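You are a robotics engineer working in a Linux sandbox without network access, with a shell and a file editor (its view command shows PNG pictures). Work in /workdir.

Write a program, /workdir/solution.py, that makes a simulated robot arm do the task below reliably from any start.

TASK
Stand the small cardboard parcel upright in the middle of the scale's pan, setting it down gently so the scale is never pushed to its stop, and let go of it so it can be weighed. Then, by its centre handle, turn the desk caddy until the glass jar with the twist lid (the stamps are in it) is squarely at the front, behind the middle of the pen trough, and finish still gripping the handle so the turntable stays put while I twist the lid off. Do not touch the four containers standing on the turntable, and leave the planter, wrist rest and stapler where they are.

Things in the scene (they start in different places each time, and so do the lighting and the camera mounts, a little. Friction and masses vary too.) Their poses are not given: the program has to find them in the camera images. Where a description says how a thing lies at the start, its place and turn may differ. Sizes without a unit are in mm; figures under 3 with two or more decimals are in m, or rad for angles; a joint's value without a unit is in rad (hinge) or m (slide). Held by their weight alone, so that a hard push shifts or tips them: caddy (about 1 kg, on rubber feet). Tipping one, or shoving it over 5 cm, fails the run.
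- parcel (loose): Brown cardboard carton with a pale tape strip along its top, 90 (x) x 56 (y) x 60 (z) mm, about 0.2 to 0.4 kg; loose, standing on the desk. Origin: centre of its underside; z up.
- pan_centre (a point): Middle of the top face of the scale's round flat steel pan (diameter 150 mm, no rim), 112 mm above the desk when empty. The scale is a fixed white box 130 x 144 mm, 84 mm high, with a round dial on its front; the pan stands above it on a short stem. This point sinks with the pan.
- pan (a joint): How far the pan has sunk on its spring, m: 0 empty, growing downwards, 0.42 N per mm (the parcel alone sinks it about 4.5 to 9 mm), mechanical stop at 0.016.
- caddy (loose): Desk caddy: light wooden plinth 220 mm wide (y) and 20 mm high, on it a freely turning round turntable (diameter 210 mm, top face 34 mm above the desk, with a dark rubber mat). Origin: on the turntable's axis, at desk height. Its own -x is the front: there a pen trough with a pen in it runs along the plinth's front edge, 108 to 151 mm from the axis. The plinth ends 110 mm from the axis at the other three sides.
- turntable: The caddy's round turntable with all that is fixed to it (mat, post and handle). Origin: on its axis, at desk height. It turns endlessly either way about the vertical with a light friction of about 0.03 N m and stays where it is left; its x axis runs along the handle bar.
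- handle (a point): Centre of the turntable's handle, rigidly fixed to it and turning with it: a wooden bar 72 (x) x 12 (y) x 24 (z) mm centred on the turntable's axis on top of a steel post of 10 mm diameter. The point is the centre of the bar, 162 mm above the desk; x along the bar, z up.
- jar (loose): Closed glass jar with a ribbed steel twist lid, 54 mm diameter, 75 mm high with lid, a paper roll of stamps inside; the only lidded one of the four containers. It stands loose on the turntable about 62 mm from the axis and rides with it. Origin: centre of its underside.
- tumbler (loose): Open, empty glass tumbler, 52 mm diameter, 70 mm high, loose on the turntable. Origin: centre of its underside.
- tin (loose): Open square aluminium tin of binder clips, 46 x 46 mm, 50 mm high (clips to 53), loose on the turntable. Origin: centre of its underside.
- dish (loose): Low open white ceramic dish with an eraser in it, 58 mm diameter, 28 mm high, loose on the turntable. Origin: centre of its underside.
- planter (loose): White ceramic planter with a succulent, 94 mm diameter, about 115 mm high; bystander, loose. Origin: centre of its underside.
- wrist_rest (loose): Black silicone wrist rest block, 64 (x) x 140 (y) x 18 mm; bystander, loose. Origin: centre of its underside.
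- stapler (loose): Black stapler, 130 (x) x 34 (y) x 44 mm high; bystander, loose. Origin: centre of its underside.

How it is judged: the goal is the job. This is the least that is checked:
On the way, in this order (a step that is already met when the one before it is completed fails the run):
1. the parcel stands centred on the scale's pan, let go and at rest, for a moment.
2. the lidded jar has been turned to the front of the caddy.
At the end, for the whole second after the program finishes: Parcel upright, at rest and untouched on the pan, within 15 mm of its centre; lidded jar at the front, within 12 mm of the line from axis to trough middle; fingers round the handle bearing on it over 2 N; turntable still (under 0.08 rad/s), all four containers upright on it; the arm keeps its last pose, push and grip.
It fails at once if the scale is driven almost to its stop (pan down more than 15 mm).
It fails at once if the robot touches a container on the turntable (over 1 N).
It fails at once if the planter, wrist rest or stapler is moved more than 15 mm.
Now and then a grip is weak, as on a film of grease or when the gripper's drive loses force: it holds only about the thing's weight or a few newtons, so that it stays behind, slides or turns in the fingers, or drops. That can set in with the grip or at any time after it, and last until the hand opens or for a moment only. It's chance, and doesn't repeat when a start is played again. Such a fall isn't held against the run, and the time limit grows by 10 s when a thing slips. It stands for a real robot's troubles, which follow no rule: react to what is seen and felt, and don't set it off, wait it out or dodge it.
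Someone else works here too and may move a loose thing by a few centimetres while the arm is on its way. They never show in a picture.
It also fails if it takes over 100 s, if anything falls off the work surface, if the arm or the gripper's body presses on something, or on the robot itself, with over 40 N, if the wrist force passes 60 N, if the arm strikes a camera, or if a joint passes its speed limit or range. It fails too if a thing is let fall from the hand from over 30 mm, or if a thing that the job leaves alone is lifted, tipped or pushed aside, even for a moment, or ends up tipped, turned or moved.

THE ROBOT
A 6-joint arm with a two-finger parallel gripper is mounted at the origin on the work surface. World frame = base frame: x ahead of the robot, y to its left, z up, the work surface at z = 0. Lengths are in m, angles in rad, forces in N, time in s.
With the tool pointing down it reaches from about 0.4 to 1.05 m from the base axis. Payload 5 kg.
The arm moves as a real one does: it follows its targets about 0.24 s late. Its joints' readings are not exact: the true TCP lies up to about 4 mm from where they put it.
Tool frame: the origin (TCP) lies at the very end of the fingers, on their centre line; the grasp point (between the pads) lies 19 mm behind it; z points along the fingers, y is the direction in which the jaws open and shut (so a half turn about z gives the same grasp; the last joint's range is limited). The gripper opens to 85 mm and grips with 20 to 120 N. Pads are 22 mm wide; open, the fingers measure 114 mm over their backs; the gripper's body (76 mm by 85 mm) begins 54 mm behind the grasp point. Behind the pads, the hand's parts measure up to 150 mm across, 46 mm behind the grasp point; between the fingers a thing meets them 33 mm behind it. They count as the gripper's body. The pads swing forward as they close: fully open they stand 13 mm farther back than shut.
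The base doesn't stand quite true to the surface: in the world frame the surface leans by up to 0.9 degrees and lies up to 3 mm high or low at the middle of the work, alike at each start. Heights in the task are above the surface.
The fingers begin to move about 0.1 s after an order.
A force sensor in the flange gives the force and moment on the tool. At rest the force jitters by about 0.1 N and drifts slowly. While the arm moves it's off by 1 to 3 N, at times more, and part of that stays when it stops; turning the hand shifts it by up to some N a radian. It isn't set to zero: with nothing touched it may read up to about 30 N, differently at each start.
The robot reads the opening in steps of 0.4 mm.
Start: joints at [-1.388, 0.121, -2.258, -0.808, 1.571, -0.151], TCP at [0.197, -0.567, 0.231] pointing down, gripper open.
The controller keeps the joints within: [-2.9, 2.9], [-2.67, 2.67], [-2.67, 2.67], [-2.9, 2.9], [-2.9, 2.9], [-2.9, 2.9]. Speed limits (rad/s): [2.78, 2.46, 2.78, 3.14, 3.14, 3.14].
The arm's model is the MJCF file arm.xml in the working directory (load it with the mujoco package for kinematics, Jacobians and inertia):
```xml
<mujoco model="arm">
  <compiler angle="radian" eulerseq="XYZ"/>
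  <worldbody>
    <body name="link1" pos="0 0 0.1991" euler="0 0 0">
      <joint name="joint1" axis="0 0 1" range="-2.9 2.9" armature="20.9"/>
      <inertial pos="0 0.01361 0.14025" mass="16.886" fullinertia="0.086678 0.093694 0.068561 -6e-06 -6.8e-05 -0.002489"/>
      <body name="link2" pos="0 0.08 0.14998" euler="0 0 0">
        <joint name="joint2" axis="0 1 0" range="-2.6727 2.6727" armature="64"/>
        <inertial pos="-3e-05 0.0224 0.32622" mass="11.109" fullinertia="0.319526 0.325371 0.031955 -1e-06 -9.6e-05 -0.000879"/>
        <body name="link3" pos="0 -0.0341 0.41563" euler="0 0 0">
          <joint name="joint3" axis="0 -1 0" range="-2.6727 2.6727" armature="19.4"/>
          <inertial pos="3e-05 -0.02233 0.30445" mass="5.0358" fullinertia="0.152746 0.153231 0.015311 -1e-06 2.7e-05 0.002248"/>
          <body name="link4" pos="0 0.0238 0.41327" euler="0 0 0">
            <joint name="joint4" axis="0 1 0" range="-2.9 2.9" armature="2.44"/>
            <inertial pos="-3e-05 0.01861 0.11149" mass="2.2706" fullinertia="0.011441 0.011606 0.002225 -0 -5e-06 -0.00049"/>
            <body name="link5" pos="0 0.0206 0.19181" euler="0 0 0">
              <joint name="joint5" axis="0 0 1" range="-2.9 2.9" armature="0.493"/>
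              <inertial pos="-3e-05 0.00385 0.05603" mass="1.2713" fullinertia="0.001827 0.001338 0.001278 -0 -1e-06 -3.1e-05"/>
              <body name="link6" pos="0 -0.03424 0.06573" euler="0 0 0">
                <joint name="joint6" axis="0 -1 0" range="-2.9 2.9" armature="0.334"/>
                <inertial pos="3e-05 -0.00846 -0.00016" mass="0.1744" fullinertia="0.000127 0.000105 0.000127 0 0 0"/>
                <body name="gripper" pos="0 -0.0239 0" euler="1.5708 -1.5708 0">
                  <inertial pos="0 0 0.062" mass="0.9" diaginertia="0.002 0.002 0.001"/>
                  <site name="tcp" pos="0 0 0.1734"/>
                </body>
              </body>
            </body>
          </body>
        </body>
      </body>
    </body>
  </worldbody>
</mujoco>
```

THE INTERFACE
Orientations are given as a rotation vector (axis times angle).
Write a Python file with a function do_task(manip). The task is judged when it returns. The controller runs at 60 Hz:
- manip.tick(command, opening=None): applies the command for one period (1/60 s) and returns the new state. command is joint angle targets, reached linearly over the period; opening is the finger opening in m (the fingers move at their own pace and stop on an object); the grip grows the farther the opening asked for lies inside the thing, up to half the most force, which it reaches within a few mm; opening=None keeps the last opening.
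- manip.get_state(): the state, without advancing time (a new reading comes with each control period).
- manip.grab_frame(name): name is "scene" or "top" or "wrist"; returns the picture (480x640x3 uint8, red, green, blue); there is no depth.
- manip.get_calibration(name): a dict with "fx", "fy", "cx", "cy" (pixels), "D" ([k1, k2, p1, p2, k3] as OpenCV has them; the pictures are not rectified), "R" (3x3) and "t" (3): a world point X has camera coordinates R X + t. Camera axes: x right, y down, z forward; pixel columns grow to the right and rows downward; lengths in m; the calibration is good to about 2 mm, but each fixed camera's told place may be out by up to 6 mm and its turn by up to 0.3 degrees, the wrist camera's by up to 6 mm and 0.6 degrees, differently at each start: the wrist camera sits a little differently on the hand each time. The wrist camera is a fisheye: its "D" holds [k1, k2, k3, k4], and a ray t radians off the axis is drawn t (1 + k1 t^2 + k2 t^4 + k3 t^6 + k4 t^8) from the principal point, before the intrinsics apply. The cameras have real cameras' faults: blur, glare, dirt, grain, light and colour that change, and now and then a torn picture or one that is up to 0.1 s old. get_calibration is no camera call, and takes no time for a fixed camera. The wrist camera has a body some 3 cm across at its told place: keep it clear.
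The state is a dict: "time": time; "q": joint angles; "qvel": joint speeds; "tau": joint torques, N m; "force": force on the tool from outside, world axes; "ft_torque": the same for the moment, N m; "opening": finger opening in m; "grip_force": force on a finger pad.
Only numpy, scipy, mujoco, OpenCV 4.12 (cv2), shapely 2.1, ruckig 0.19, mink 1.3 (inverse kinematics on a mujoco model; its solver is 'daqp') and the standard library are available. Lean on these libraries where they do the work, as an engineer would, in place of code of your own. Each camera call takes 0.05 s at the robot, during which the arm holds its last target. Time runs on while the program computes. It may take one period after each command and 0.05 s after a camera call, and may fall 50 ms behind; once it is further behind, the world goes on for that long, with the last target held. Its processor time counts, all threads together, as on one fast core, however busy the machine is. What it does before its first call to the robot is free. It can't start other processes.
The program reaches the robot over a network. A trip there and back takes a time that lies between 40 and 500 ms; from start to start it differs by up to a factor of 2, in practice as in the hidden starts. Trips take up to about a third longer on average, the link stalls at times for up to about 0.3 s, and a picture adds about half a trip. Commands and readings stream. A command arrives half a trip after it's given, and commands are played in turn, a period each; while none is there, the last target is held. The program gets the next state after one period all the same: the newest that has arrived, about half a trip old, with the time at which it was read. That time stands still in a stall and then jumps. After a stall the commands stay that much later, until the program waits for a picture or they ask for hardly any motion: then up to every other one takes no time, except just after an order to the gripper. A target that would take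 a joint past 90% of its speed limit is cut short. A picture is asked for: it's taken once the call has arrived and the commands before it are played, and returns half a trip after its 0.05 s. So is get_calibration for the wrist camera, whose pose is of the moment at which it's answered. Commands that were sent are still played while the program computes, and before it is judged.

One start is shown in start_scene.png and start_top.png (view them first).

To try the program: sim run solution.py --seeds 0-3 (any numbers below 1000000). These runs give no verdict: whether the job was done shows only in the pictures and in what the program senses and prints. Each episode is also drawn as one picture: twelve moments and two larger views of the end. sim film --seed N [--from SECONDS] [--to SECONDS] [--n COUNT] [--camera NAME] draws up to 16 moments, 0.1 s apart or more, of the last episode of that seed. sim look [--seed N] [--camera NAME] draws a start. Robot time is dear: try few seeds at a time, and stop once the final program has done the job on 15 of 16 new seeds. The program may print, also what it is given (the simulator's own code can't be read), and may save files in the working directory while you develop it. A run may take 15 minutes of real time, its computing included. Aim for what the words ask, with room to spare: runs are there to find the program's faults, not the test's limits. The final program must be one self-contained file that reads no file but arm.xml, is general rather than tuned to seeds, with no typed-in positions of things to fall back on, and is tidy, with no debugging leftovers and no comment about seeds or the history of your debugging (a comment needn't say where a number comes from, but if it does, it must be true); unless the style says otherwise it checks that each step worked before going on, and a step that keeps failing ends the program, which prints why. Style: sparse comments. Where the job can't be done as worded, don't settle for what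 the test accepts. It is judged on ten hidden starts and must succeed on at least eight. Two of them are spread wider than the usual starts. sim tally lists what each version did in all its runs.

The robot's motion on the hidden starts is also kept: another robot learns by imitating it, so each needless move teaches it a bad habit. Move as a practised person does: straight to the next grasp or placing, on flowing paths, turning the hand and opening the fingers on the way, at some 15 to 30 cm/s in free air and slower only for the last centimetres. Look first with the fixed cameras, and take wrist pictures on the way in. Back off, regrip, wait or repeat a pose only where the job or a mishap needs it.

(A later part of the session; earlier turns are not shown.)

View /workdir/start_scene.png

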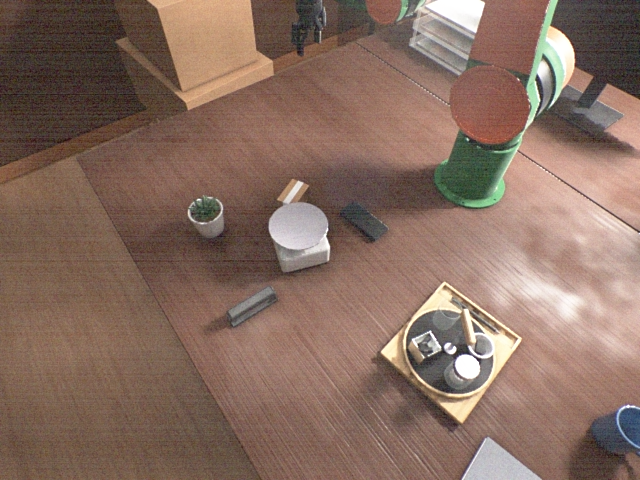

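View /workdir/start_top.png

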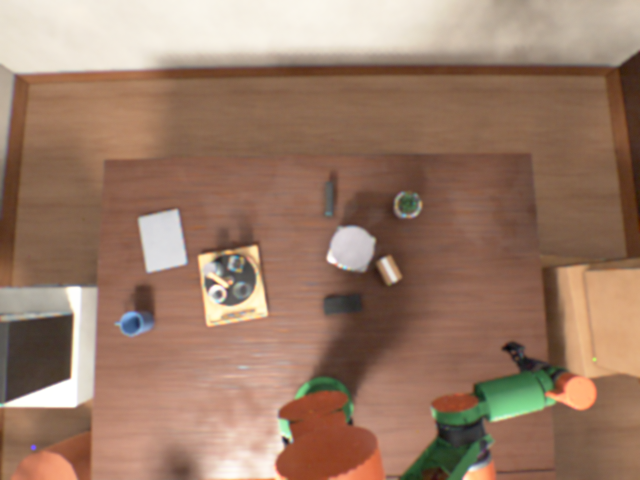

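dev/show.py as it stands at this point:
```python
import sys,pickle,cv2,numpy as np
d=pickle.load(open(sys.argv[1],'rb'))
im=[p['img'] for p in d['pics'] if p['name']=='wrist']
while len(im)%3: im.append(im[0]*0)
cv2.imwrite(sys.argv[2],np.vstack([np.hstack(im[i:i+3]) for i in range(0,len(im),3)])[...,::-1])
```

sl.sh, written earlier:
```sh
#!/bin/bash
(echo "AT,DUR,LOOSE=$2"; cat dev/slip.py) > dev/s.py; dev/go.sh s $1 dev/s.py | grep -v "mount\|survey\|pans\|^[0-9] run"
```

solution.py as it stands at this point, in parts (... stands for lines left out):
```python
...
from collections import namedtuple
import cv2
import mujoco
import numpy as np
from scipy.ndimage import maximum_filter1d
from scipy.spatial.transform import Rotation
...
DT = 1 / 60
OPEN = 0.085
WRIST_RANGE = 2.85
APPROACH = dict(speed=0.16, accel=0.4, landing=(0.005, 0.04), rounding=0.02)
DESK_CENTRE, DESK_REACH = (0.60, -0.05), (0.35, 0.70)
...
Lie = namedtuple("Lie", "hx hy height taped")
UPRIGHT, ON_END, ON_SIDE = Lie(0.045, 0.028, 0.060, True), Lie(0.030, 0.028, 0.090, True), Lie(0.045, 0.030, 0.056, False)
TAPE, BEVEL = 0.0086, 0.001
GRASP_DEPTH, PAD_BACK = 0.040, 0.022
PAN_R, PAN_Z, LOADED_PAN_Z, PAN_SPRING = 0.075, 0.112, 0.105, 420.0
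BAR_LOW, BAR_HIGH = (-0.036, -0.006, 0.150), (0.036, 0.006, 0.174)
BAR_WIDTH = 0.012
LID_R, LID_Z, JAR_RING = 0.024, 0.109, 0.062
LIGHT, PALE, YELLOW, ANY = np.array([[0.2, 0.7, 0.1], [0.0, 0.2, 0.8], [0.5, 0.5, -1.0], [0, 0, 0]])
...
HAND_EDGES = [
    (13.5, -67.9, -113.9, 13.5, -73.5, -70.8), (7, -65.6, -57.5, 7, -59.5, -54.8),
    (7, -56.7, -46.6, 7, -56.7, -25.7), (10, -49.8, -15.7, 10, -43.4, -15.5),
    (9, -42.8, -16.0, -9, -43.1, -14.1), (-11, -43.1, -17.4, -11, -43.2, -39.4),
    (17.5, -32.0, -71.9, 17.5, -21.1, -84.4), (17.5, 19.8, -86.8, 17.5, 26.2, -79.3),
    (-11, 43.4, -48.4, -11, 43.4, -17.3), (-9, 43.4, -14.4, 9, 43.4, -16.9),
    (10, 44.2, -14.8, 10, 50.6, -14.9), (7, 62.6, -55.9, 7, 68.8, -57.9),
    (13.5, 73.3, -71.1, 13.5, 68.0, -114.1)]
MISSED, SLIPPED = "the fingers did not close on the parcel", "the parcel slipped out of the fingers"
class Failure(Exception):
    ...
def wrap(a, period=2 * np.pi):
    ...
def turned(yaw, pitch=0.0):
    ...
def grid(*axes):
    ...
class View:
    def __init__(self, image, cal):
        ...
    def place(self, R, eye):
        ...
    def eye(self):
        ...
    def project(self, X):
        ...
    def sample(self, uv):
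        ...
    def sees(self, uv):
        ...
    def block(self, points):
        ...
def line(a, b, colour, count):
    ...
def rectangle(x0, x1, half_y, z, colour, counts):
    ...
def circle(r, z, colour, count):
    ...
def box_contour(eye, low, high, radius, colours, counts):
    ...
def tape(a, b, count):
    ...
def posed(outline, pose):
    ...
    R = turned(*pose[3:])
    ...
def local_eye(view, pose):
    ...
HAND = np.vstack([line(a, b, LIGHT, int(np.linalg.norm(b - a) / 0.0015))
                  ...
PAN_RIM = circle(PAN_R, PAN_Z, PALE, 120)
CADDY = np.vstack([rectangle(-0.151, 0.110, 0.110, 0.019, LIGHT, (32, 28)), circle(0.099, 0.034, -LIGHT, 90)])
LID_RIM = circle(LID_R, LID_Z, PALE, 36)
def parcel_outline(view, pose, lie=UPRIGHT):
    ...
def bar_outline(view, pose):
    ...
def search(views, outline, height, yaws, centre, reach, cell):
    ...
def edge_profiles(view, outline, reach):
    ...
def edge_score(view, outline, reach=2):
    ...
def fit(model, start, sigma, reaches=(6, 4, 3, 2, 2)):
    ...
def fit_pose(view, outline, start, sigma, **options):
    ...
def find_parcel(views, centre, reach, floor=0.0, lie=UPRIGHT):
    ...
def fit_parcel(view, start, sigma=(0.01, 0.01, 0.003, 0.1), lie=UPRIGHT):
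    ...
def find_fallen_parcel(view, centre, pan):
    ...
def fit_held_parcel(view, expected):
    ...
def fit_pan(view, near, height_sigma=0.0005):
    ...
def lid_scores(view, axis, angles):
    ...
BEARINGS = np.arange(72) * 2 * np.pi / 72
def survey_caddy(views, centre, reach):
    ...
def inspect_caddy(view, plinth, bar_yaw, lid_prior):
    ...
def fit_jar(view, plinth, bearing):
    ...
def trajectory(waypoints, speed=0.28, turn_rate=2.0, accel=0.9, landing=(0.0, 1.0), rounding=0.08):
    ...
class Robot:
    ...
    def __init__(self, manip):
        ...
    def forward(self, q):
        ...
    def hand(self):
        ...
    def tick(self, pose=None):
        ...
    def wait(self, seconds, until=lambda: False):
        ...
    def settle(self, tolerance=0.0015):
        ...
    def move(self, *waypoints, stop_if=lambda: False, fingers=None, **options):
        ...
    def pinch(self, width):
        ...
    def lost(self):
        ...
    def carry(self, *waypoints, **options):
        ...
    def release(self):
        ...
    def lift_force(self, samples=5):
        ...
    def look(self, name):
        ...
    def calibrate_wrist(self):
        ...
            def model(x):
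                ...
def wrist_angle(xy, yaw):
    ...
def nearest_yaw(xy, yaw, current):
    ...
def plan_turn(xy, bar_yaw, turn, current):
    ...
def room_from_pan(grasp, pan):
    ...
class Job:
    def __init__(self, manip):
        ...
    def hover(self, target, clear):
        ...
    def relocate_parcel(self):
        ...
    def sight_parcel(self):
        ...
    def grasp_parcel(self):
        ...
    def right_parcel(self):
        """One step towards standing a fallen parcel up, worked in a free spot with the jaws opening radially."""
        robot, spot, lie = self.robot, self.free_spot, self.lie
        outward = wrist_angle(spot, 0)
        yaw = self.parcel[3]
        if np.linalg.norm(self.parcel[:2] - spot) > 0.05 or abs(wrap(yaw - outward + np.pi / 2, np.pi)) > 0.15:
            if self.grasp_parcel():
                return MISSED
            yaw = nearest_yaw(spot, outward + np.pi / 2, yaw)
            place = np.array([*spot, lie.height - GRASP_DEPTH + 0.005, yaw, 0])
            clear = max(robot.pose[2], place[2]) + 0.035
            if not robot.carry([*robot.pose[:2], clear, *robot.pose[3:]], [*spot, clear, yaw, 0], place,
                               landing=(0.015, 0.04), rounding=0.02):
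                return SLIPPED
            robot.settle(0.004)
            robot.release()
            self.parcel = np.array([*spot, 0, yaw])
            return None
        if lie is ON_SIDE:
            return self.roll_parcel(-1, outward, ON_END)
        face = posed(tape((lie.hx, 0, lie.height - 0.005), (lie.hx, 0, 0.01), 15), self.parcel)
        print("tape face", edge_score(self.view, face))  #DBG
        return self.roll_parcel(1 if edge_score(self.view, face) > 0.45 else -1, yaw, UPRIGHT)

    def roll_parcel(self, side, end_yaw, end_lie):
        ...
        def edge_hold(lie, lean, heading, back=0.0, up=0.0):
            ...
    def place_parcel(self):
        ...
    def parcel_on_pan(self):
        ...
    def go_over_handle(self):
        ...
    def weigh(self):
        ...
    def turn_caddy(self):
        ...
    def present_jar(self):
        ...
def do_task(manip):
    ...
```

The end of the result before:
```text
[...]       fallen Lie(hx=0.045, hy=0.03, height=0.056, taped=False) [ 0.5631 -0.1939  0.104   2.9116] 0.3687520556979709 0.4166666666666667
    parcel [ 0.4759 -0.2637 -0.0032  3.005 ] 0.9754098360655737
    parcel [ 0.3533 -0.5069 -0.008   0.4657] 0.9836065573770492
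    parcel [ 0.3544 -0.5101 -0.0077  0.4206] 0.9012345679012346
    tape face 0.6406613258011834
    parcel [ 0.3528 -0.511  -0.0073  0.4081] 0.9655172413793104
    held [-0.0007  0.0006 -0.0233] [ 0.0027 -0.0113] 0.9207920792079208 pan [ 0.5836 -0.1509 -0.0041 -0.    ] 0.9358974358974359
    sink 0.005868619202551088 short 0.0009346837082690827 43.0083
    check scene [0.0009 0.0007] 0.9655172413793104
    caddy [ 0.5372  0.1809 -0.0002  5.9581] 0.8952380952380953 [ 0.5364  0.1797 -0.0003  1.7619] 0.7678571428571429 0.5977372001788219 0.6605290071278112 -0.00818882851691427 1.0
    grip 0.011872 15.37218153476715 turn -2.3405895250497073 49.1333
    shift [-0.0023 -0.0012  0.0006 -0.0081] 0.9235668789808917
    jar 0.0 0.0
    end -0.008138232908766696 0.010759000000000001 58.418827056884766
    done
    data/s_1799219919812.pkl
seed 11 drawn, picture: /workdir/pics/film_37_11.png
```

```bash
cd /workdir; sim film --seed 11 --from 14 --to 40 --n 16 --camera scene; python dev/show.py data/s_1799219919812.pkl pics/a.png; ls -t pics | head -3
```

View /workdir/pics/a.png

```text
picture: /workdir/pics/part_0_11.png
a.png
part_0_11.png
film_37_11.png
```

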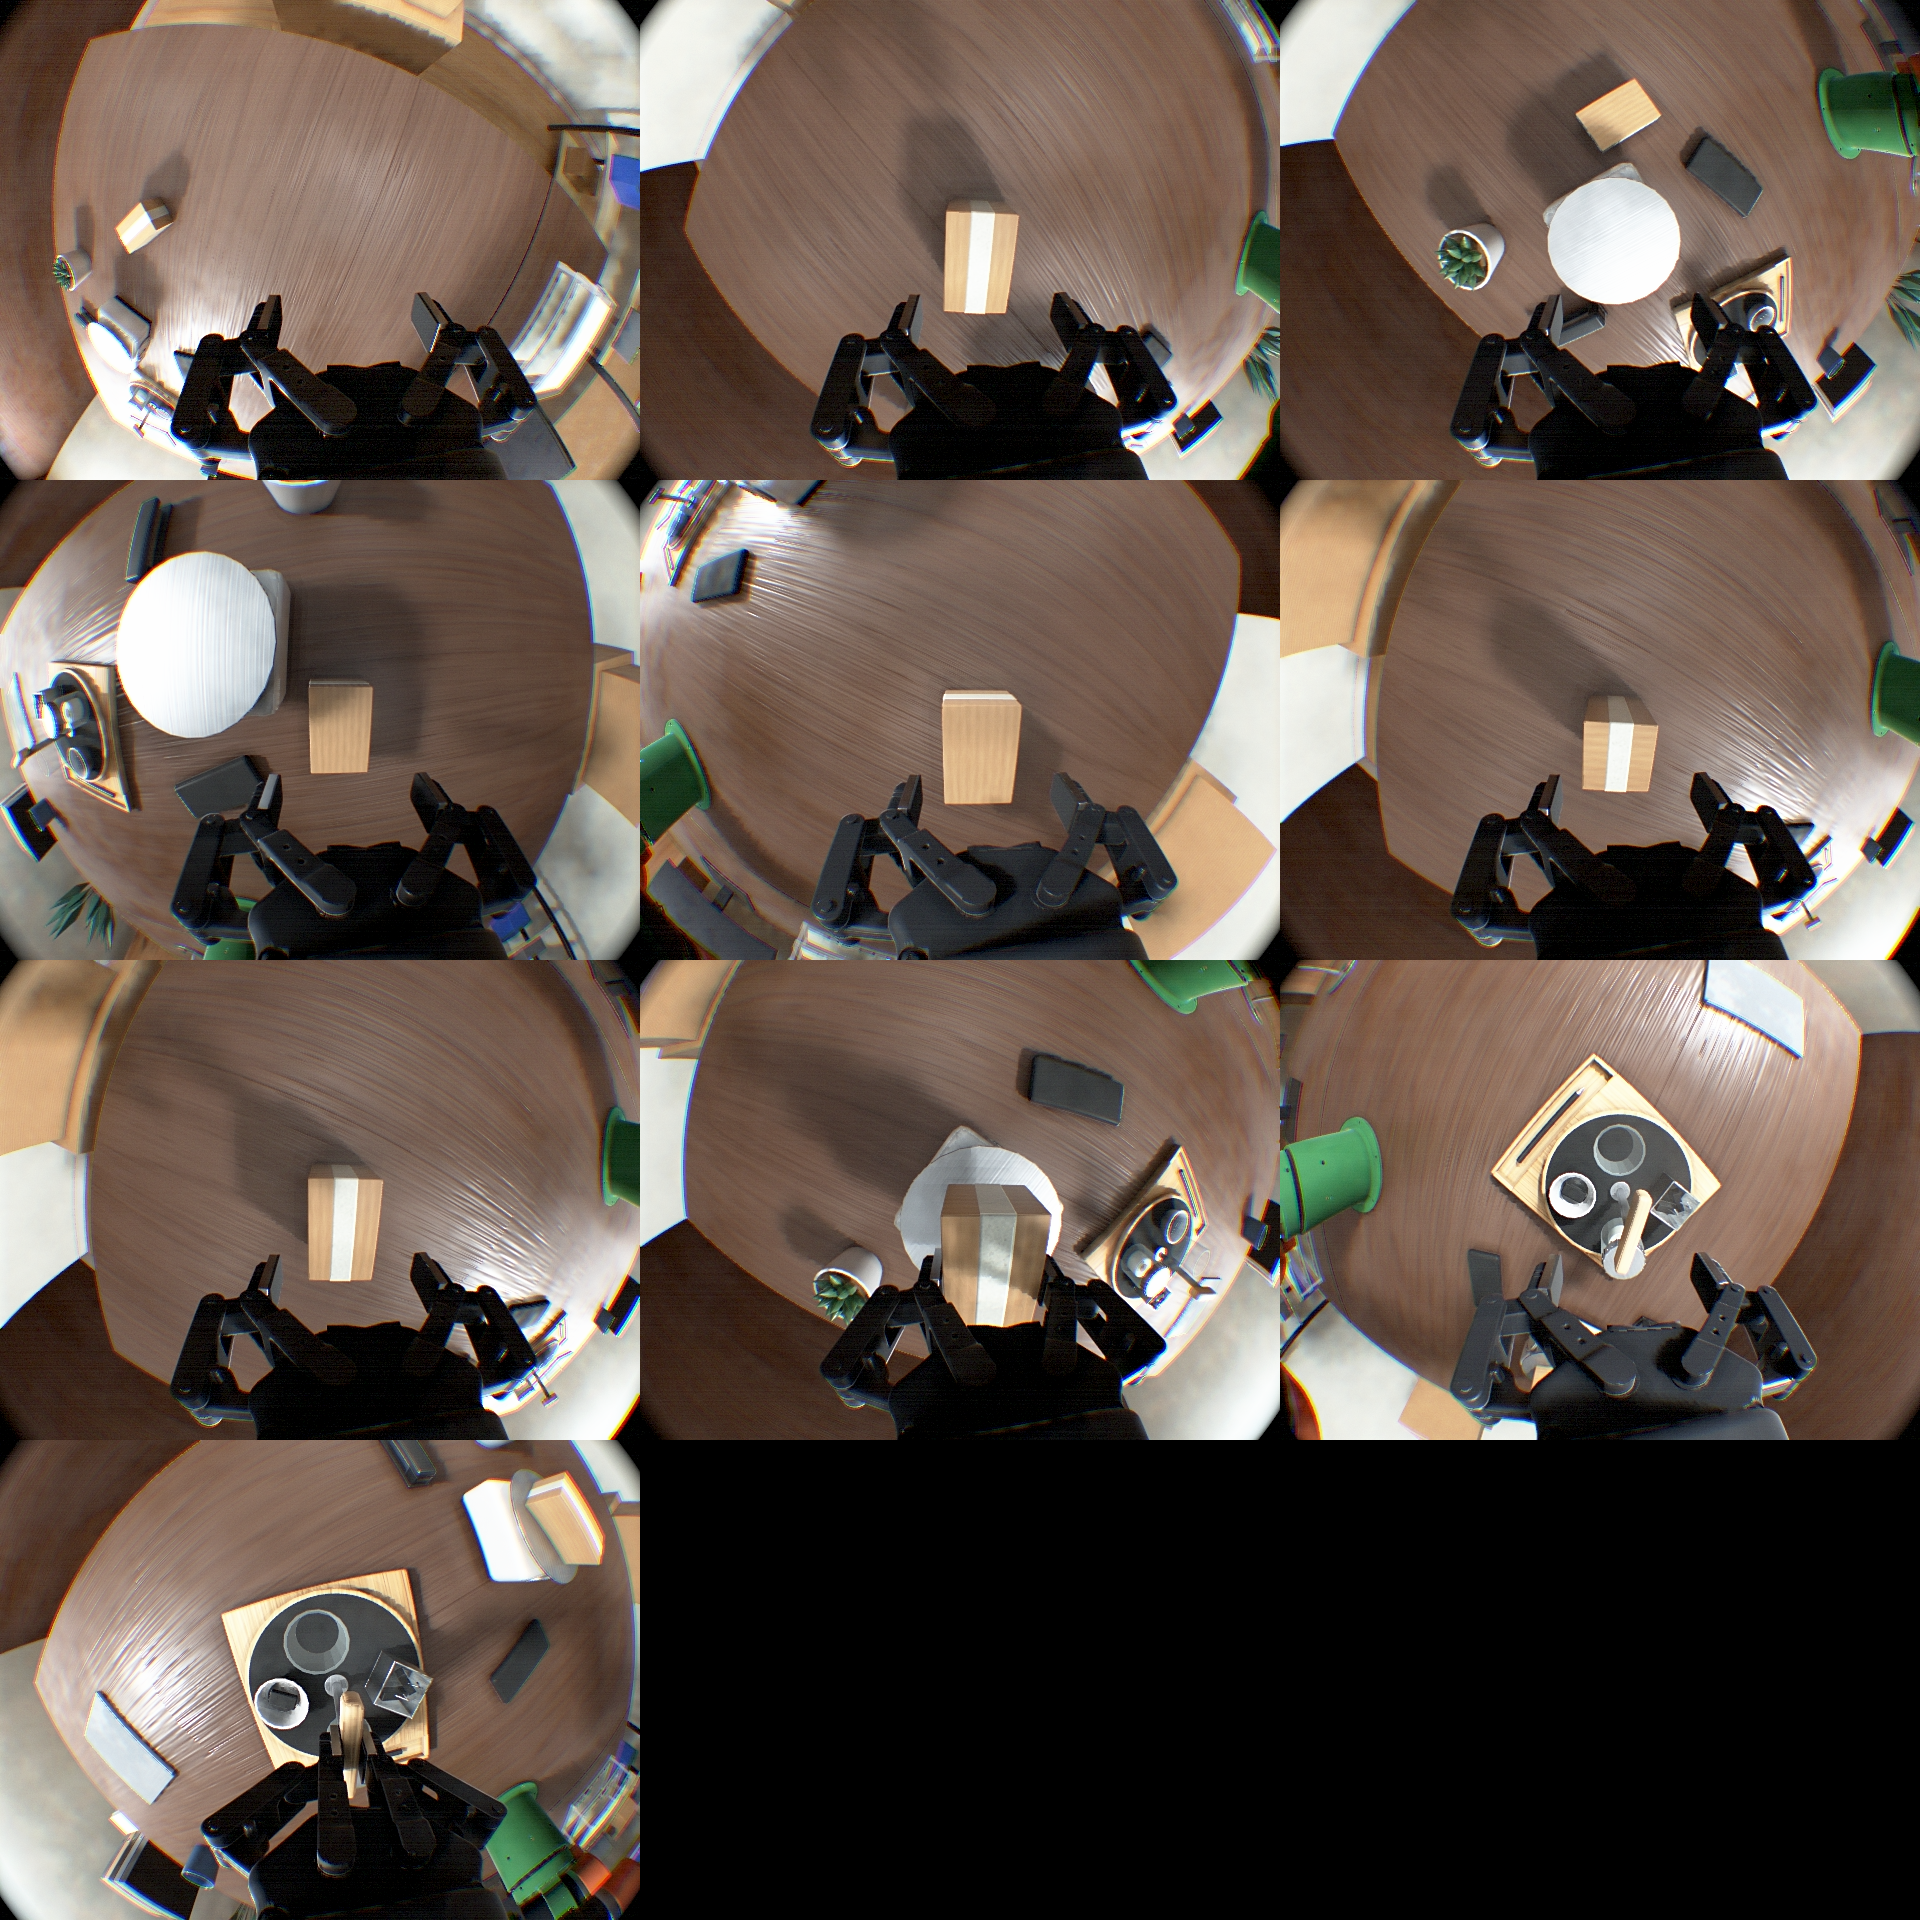

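```bash
cd /workdir; python - <<'E'
s=open('solution.py').read()
a="            clear = max(robot.pose[2], place[2]) + 0.035\n"
assert a in s
s=s.replace(a,"            clear = place[2] + (PAN_Z + 0.025 if np.linalg.norm(self.parcel[:2] - self.pan[:2]) < 0.25 else 0.03)\n")
open('solution.py','w').write(s)
E
dev/sl.sh 9 0.7,0.3,0.058 | cut -c1-150;  dev/sl.sh 10 1.0,0.3,0.058 | cut -c1-150; dev/sl.sh 13 0.9,0.3,0.058 | cut -c1-150
```

```text
seed 9: ran (28.98 s, 0.94 s of it while the program computed)
  peaks (forces smoothed over 0.04 s; joint_speed as a share of its limit): {'wrist_N': 41.41, 'joint_speed': 0.41}; upsets: ['parcel was moved 22 mm 
  printed:
    parcel [ 0.4362 -0.3631 -0.0049  1.3706] 0.8581081081081081
    the parcel slipped out of the fingers
      fallen Lie(hx=0.045, hy=0.028, height=0.06, taped=True) [ 0.4499 -0.2842 -0.0015  0.8993] 0.7317960015658674 0.9425287356321839
      fallen Lie(hx=0.045, hy=0.028, height=0.06, taped=True) [ 0.6183 -0.0814  0.1052  0.3687] 0.2136294595126448 0.2635135135135135
      fallen Lie(hx=0.03, hy=0.028, height=0.09, taped=True) [ 0.4605 -0.2851 -0.0013  0.8995] 0.6159291760674839 0.4444444444444444
      fallen Lie(hx=0.03, hy=0.028, height=0.09, taped=True) [ 0.6211 -0.1064  0.105   3.0015] 0.22155707457969928 0.21621621621621623
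      fallen Lie(hx=0.045, hy=0.03, height=0.056, taped=False) [ 0.4521 -0.2852  0.003   0.896 ] 0.6506935755411783 0.7049180327868853
      fallen Lie(hx=0.045, hy=0.03, height=0.056, taped=False) [ 0.635  -0.1071  0.1054  2.0669] 0.34000370237562394 0.3524590163934426
    parcel [ 0.451  -0.284  -0.0033  0.8981] 0.8908045977011494
    held [ 0.0003  0.0002 -0.023 ] [-0.0017 -0.0016] 0.9090909090909091 pan [ 0.6188 -0.1104 -0.0053 -0.    ] 0.9875
    sink 0.0055 short -0.0028740992610219486 17.6167
    sink 0.0055 short -0.00011078585915293409 18.4
    check scene [-0.0007 -0.0015] 0.8620689655172413
    caddy [ 0.6048  0.2162 -0.0009  0.194 ] 0.8725490196078431 [ 0.604   0.2145 -0.001   0.8449] 0.8392857142857143 0.6617899885952127 0.5961797642051
    grip 0.011872 14.833488017320633 turn -2.3324159386469194 23.9417
    shift [-0.0013 -0.002  -0.     -0.002 ] 0.9207317073170732
    jar 0.012932539496411266 0.9444444444444444
    end -0.014971968055429663 0.011130000000000001 58.48753094673157
    done
    data/s_1799220032423.pkl
seed 9 drawn, picture: /workdir/pics/film_38_9.png
seed 10: ran (24.36 s, 1.04 s of it while the program computed)
  peaks (forces smoothed over 0.04 s; joint_speed as a share of its limit): {'wrist_N': 23.5, 'joint_speed': 0.35}
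  printed:
    parcel [ 0.4876 -0.3044 -0.0026  2.6027] 0.9310344827586207
    the parcel slipped out of the fingers
      fallen Lie(hx=0.045, hy=0.028, height=0.06, taped=True) [ 0.5303 -0.2068 -0.      2.5872] 0.3546955503266433 0.3179190751445087
      fallen Lie(hx=0.045, hy=0.028, height=0.06, taped=True) [ 0.5794 -0.1767  0.1038  2.591 ] 0.5378806673247238 0.937888198757764
      fallen Lie(hx=0.03, hy=0.028, height=0.09, taped=True) [ 0.557  -0.2059 -0.0002  2.5835] 0.371858103521939 0.35185185185185186
      fallen Lie(hx=0.03, hy=0.028, height=0.09, taped=True) [ 0.6052 -0.1784  0.1042  2.5835] 0.529915974057954 0.3464052287581699
      fallen Lie(hx=0.045, hy=0.03, height=0.056, taped=False) [ 0.5296 -0.2061  0.0003  2.5854] 0.5972007645501031 0.48360655737704916
      fallen Lie(hx=0.045, hy=0.03, height=0.056, taped=False) [ 0.5811 -0.1744  0.1087  2.5767] 0.5369803110758463 0.8440366972477065
    parcel [ 0.5793 -0.1773  0.1035  2.583 ] 0.9252873563218391
    held [-0.001   0.0009 -0.0242] [-0.0033  0.0189] 0.93 pan [ 0.6187 -0.1391 -0.0041 -0.    ] 0.9259259259259259
    sink 0.006042450714858205 short 0.0011360854442072467 16.2667
    check scene [-0.0004 -0.0018] 0.9932432432432432
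    caddy [ 0.638   0.1253 -0.0011  6.0376] 0.925 [ 0.6383  0.1239 -0.0011  2.9295] 0.6875 0.6174775020566674 0.6927893207925564 0.03558540453066339 1
    grip 0.011872 11.059654355049133 turn 0.7163688712856562 20.6417
    shift [-0.0004  0.0005  0.0004  0.0001] 0.9341317365269461
    jar -0.0019091761089917725 0.8888888888888888
    end 0.0019914801685416705 0.010759000000000001 58.475162386894226
    done
    data/s_1799220114958.pkl
seed 10 drawn, picture: /workdir/pics/film_39_10.png
seed 13: ran (31.45 s, 2.27 s of it while the program computed)
  peaks (forces smoothed over 0.04 s; joint_speed as a share of its limit): {'wrist_N': 26.42, 'joint_speed': 0.52}; upsets: ['parcel was moved 32 mm 
  printed:
    parcel [ 0.4928 -0.4376 -0.0047  2.4002] 0.9578313253012049
    the parcel slipped out of the fingers
      fallen Lie(hx=0.045, hy=0.028, height=0.06, taped=True) [ 0.4974 -0.3311 -0.0007  2.5166] 0.3876732135641164 0.32432432432432434
      fallen Lie(hx=0.045, hy=0.028, height=0.06, taped=True) [ 0.6248 -0.0985  0.1042  2.7819] 0.25295928428912984 0.22485207100591717
      fallen Lie(hx=0.03, hy=0.028, height=0.09, taped=True) [ 0.6625 -0.0109 -0.0005  0.4875] 0.24486610807221512 0.43209876543209874
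      fallen Lie(hx=0.03, hy=0.028, height=0.09, taped=True) [ 0.6562 -0.0992  0.1059  0.2145] 0.20565177654397898 0.23648648648648649
      fallen Lie(hx=0.045, hy=0.03, height=0.056, taped=False) [ 0.4805 -0.354  -0.0035  2.4835] 0.6862915886773003 1.0
      fallen Lie(hx=0.045, hy=0.03, height=0.056, taped=False) [ 0.6218 -0.1134  0.1044  2.5614] 0.35926538043551975 0.2644628099173554
    parcel [ 0.4834 -0.3535 -0.0045  2.4771] 0.9426229508196722
    parcel [ 0.3575 -0.4821 -0.0082  0.4924] 0.5573770491803278
    parcel [ 0.3584 -0.4841 -0.0056  0.491 ] 0.5573770491803278
    the parcel is not where it was expected
      fallen Lie(hx=0.045, hy=0.028, height=0.06, taped=True) [ 0.3574 -0.482   0.0059  0.4916] 0.5250371077965046 0.6494252873563219
      fallen Lie(hx=0.045, hy=0.028, height=0.06, taped=True) [ 0.5182 -0.1845  0.1045  1.0142] 0.15784977222311086 0.30327868852459017
      fallen Lie(hx=0.03, hy=0.028, height=0.09, taped=True) [ 0.4334 -0.7787  0.0005  0.0515] 0.25660199132458916 0.41216216216216217
      fallen Lie(hx=0.03, hy=0.028, height=0.09, taped=True) [ 0.5135 -0.096   0.1053  1.6059] 0.11370163128293793 0.41935483870967744
      fallen Lie(hx=0.045, hy=0.03, height=0.056, taped=False) [ 0.3513 -0.4865 -0.0068  0.4944] 0.8086608250935873 0.9426229508196722
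      fallen Lie(hx=0.045, hy=0.03, height=0.056, taped=False) [ 0.5265 -0.1852  0.1045  1.3214] 0.24076133304172093 0.4861111111111111
    parcel [ 0.3583 -0.4854 -0.0055  0.489 ] 0.5655737704918032
    parcel [ 0.3576 -0.4837 -0.0073  0.4921] 0.5901639344262295
    the parcel is not where it was expected
      fallen Lie(hx=0.045, hy=0.028, height=0.06, taped=True) [ 0.3571 -0.4821  0.0059  0.491 ] 0.5262504446095434 0.6896551724137931
      fallen Lie(hx=0.045, hy=0.028, height=0.06, taped=True) [ 0.5063 -0.1788  0.1048  1.3951] 0.13552887686367693 0.4793388429752066
      fallen Lie(hx=0.03, hy=0.028, height=0.09, taped=True) [ 0.4319 -0.7798  0.0004  0.0562] 0.2540450096130371 0.42567567567567566
      fallen Lie(hx=0.03, hy=0.028, height=0.09, taped=True) [ 0.5131 -0.212   0.1043  1.2098] 0.1367721228763975 0.6666666666666666
      fallen Lie(hx=0.045, hy=0.03, height=0.056, taped=False) [ 0.3513 -0.4864 -0.0065  0.4942] 0.8218157026502821 0.9098360655737705
      fallen Lie(hx=0.045, hy=0.03, height=0.056, taped=False) [ 0.5255 -0.1869  0.1044  1.2972] 0.2084925439622667 0.5373134328358209
    parcel [ 0.358  -0.4846 -0.0065  0.4909] 0.5737704918032787
    parcel [ 0.3574 -0.4832 -0.0084  0.492 ] 0.5655737704918032
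    the parcel is not where it was expected
      fallen Lie(hx=0.045, hy=0.028, height=0.06, taped=True) [ 0.3572 -0.4838  0.0064  0.4908] 0.5196460526565025 0.7011494252873564
      fallen Lie(hx=0.045, hy=0.028, height=0.06, taped=True) [ 0.5226 -0.1816  0.1054  1.971 ] 0.12844138309873385 0.4473684210526316
      fallen Lie(hx=0.03, hy=0.028, height=0.09, taped=True) [ 0.4332 -0.7851  0.0008  0.0611] 0.244232177734375 0.41216216216216217
      fallen Lie(hx=0.03, hy=0.028, height=0.09, taped=True) [ 0.5136 -0.0736  0.1057  1.4038] 0.09431587416550209 0.5056179775280899
      fallen Lie(hx=0.045, hy=0.03, height=0.056, taped=False) [ 0.3518 -0.488  -0.0051  0.4937] 0.8070810106065538 0.9262295081967213
      fallen Lie(hx=0.045, hy=0.03, height=0.056, taped=False) [ 0.5277 -0.1812  0.1049  1.2618] 0.19708991050720215 0.5151515151515151
    parcel [ 0.3582 -0.485  -0.0059  0.491 ] 0.5737704918032787
    parcel [ 0.3572 -0.4831 -0.0087  0.4923] 0.5819672131147541
    stopped: the parcel is not where it was expected
    data/s_1799220209905.pkl
seed 13 drawn, picture: /workdir/pics/film_40_13.png
```

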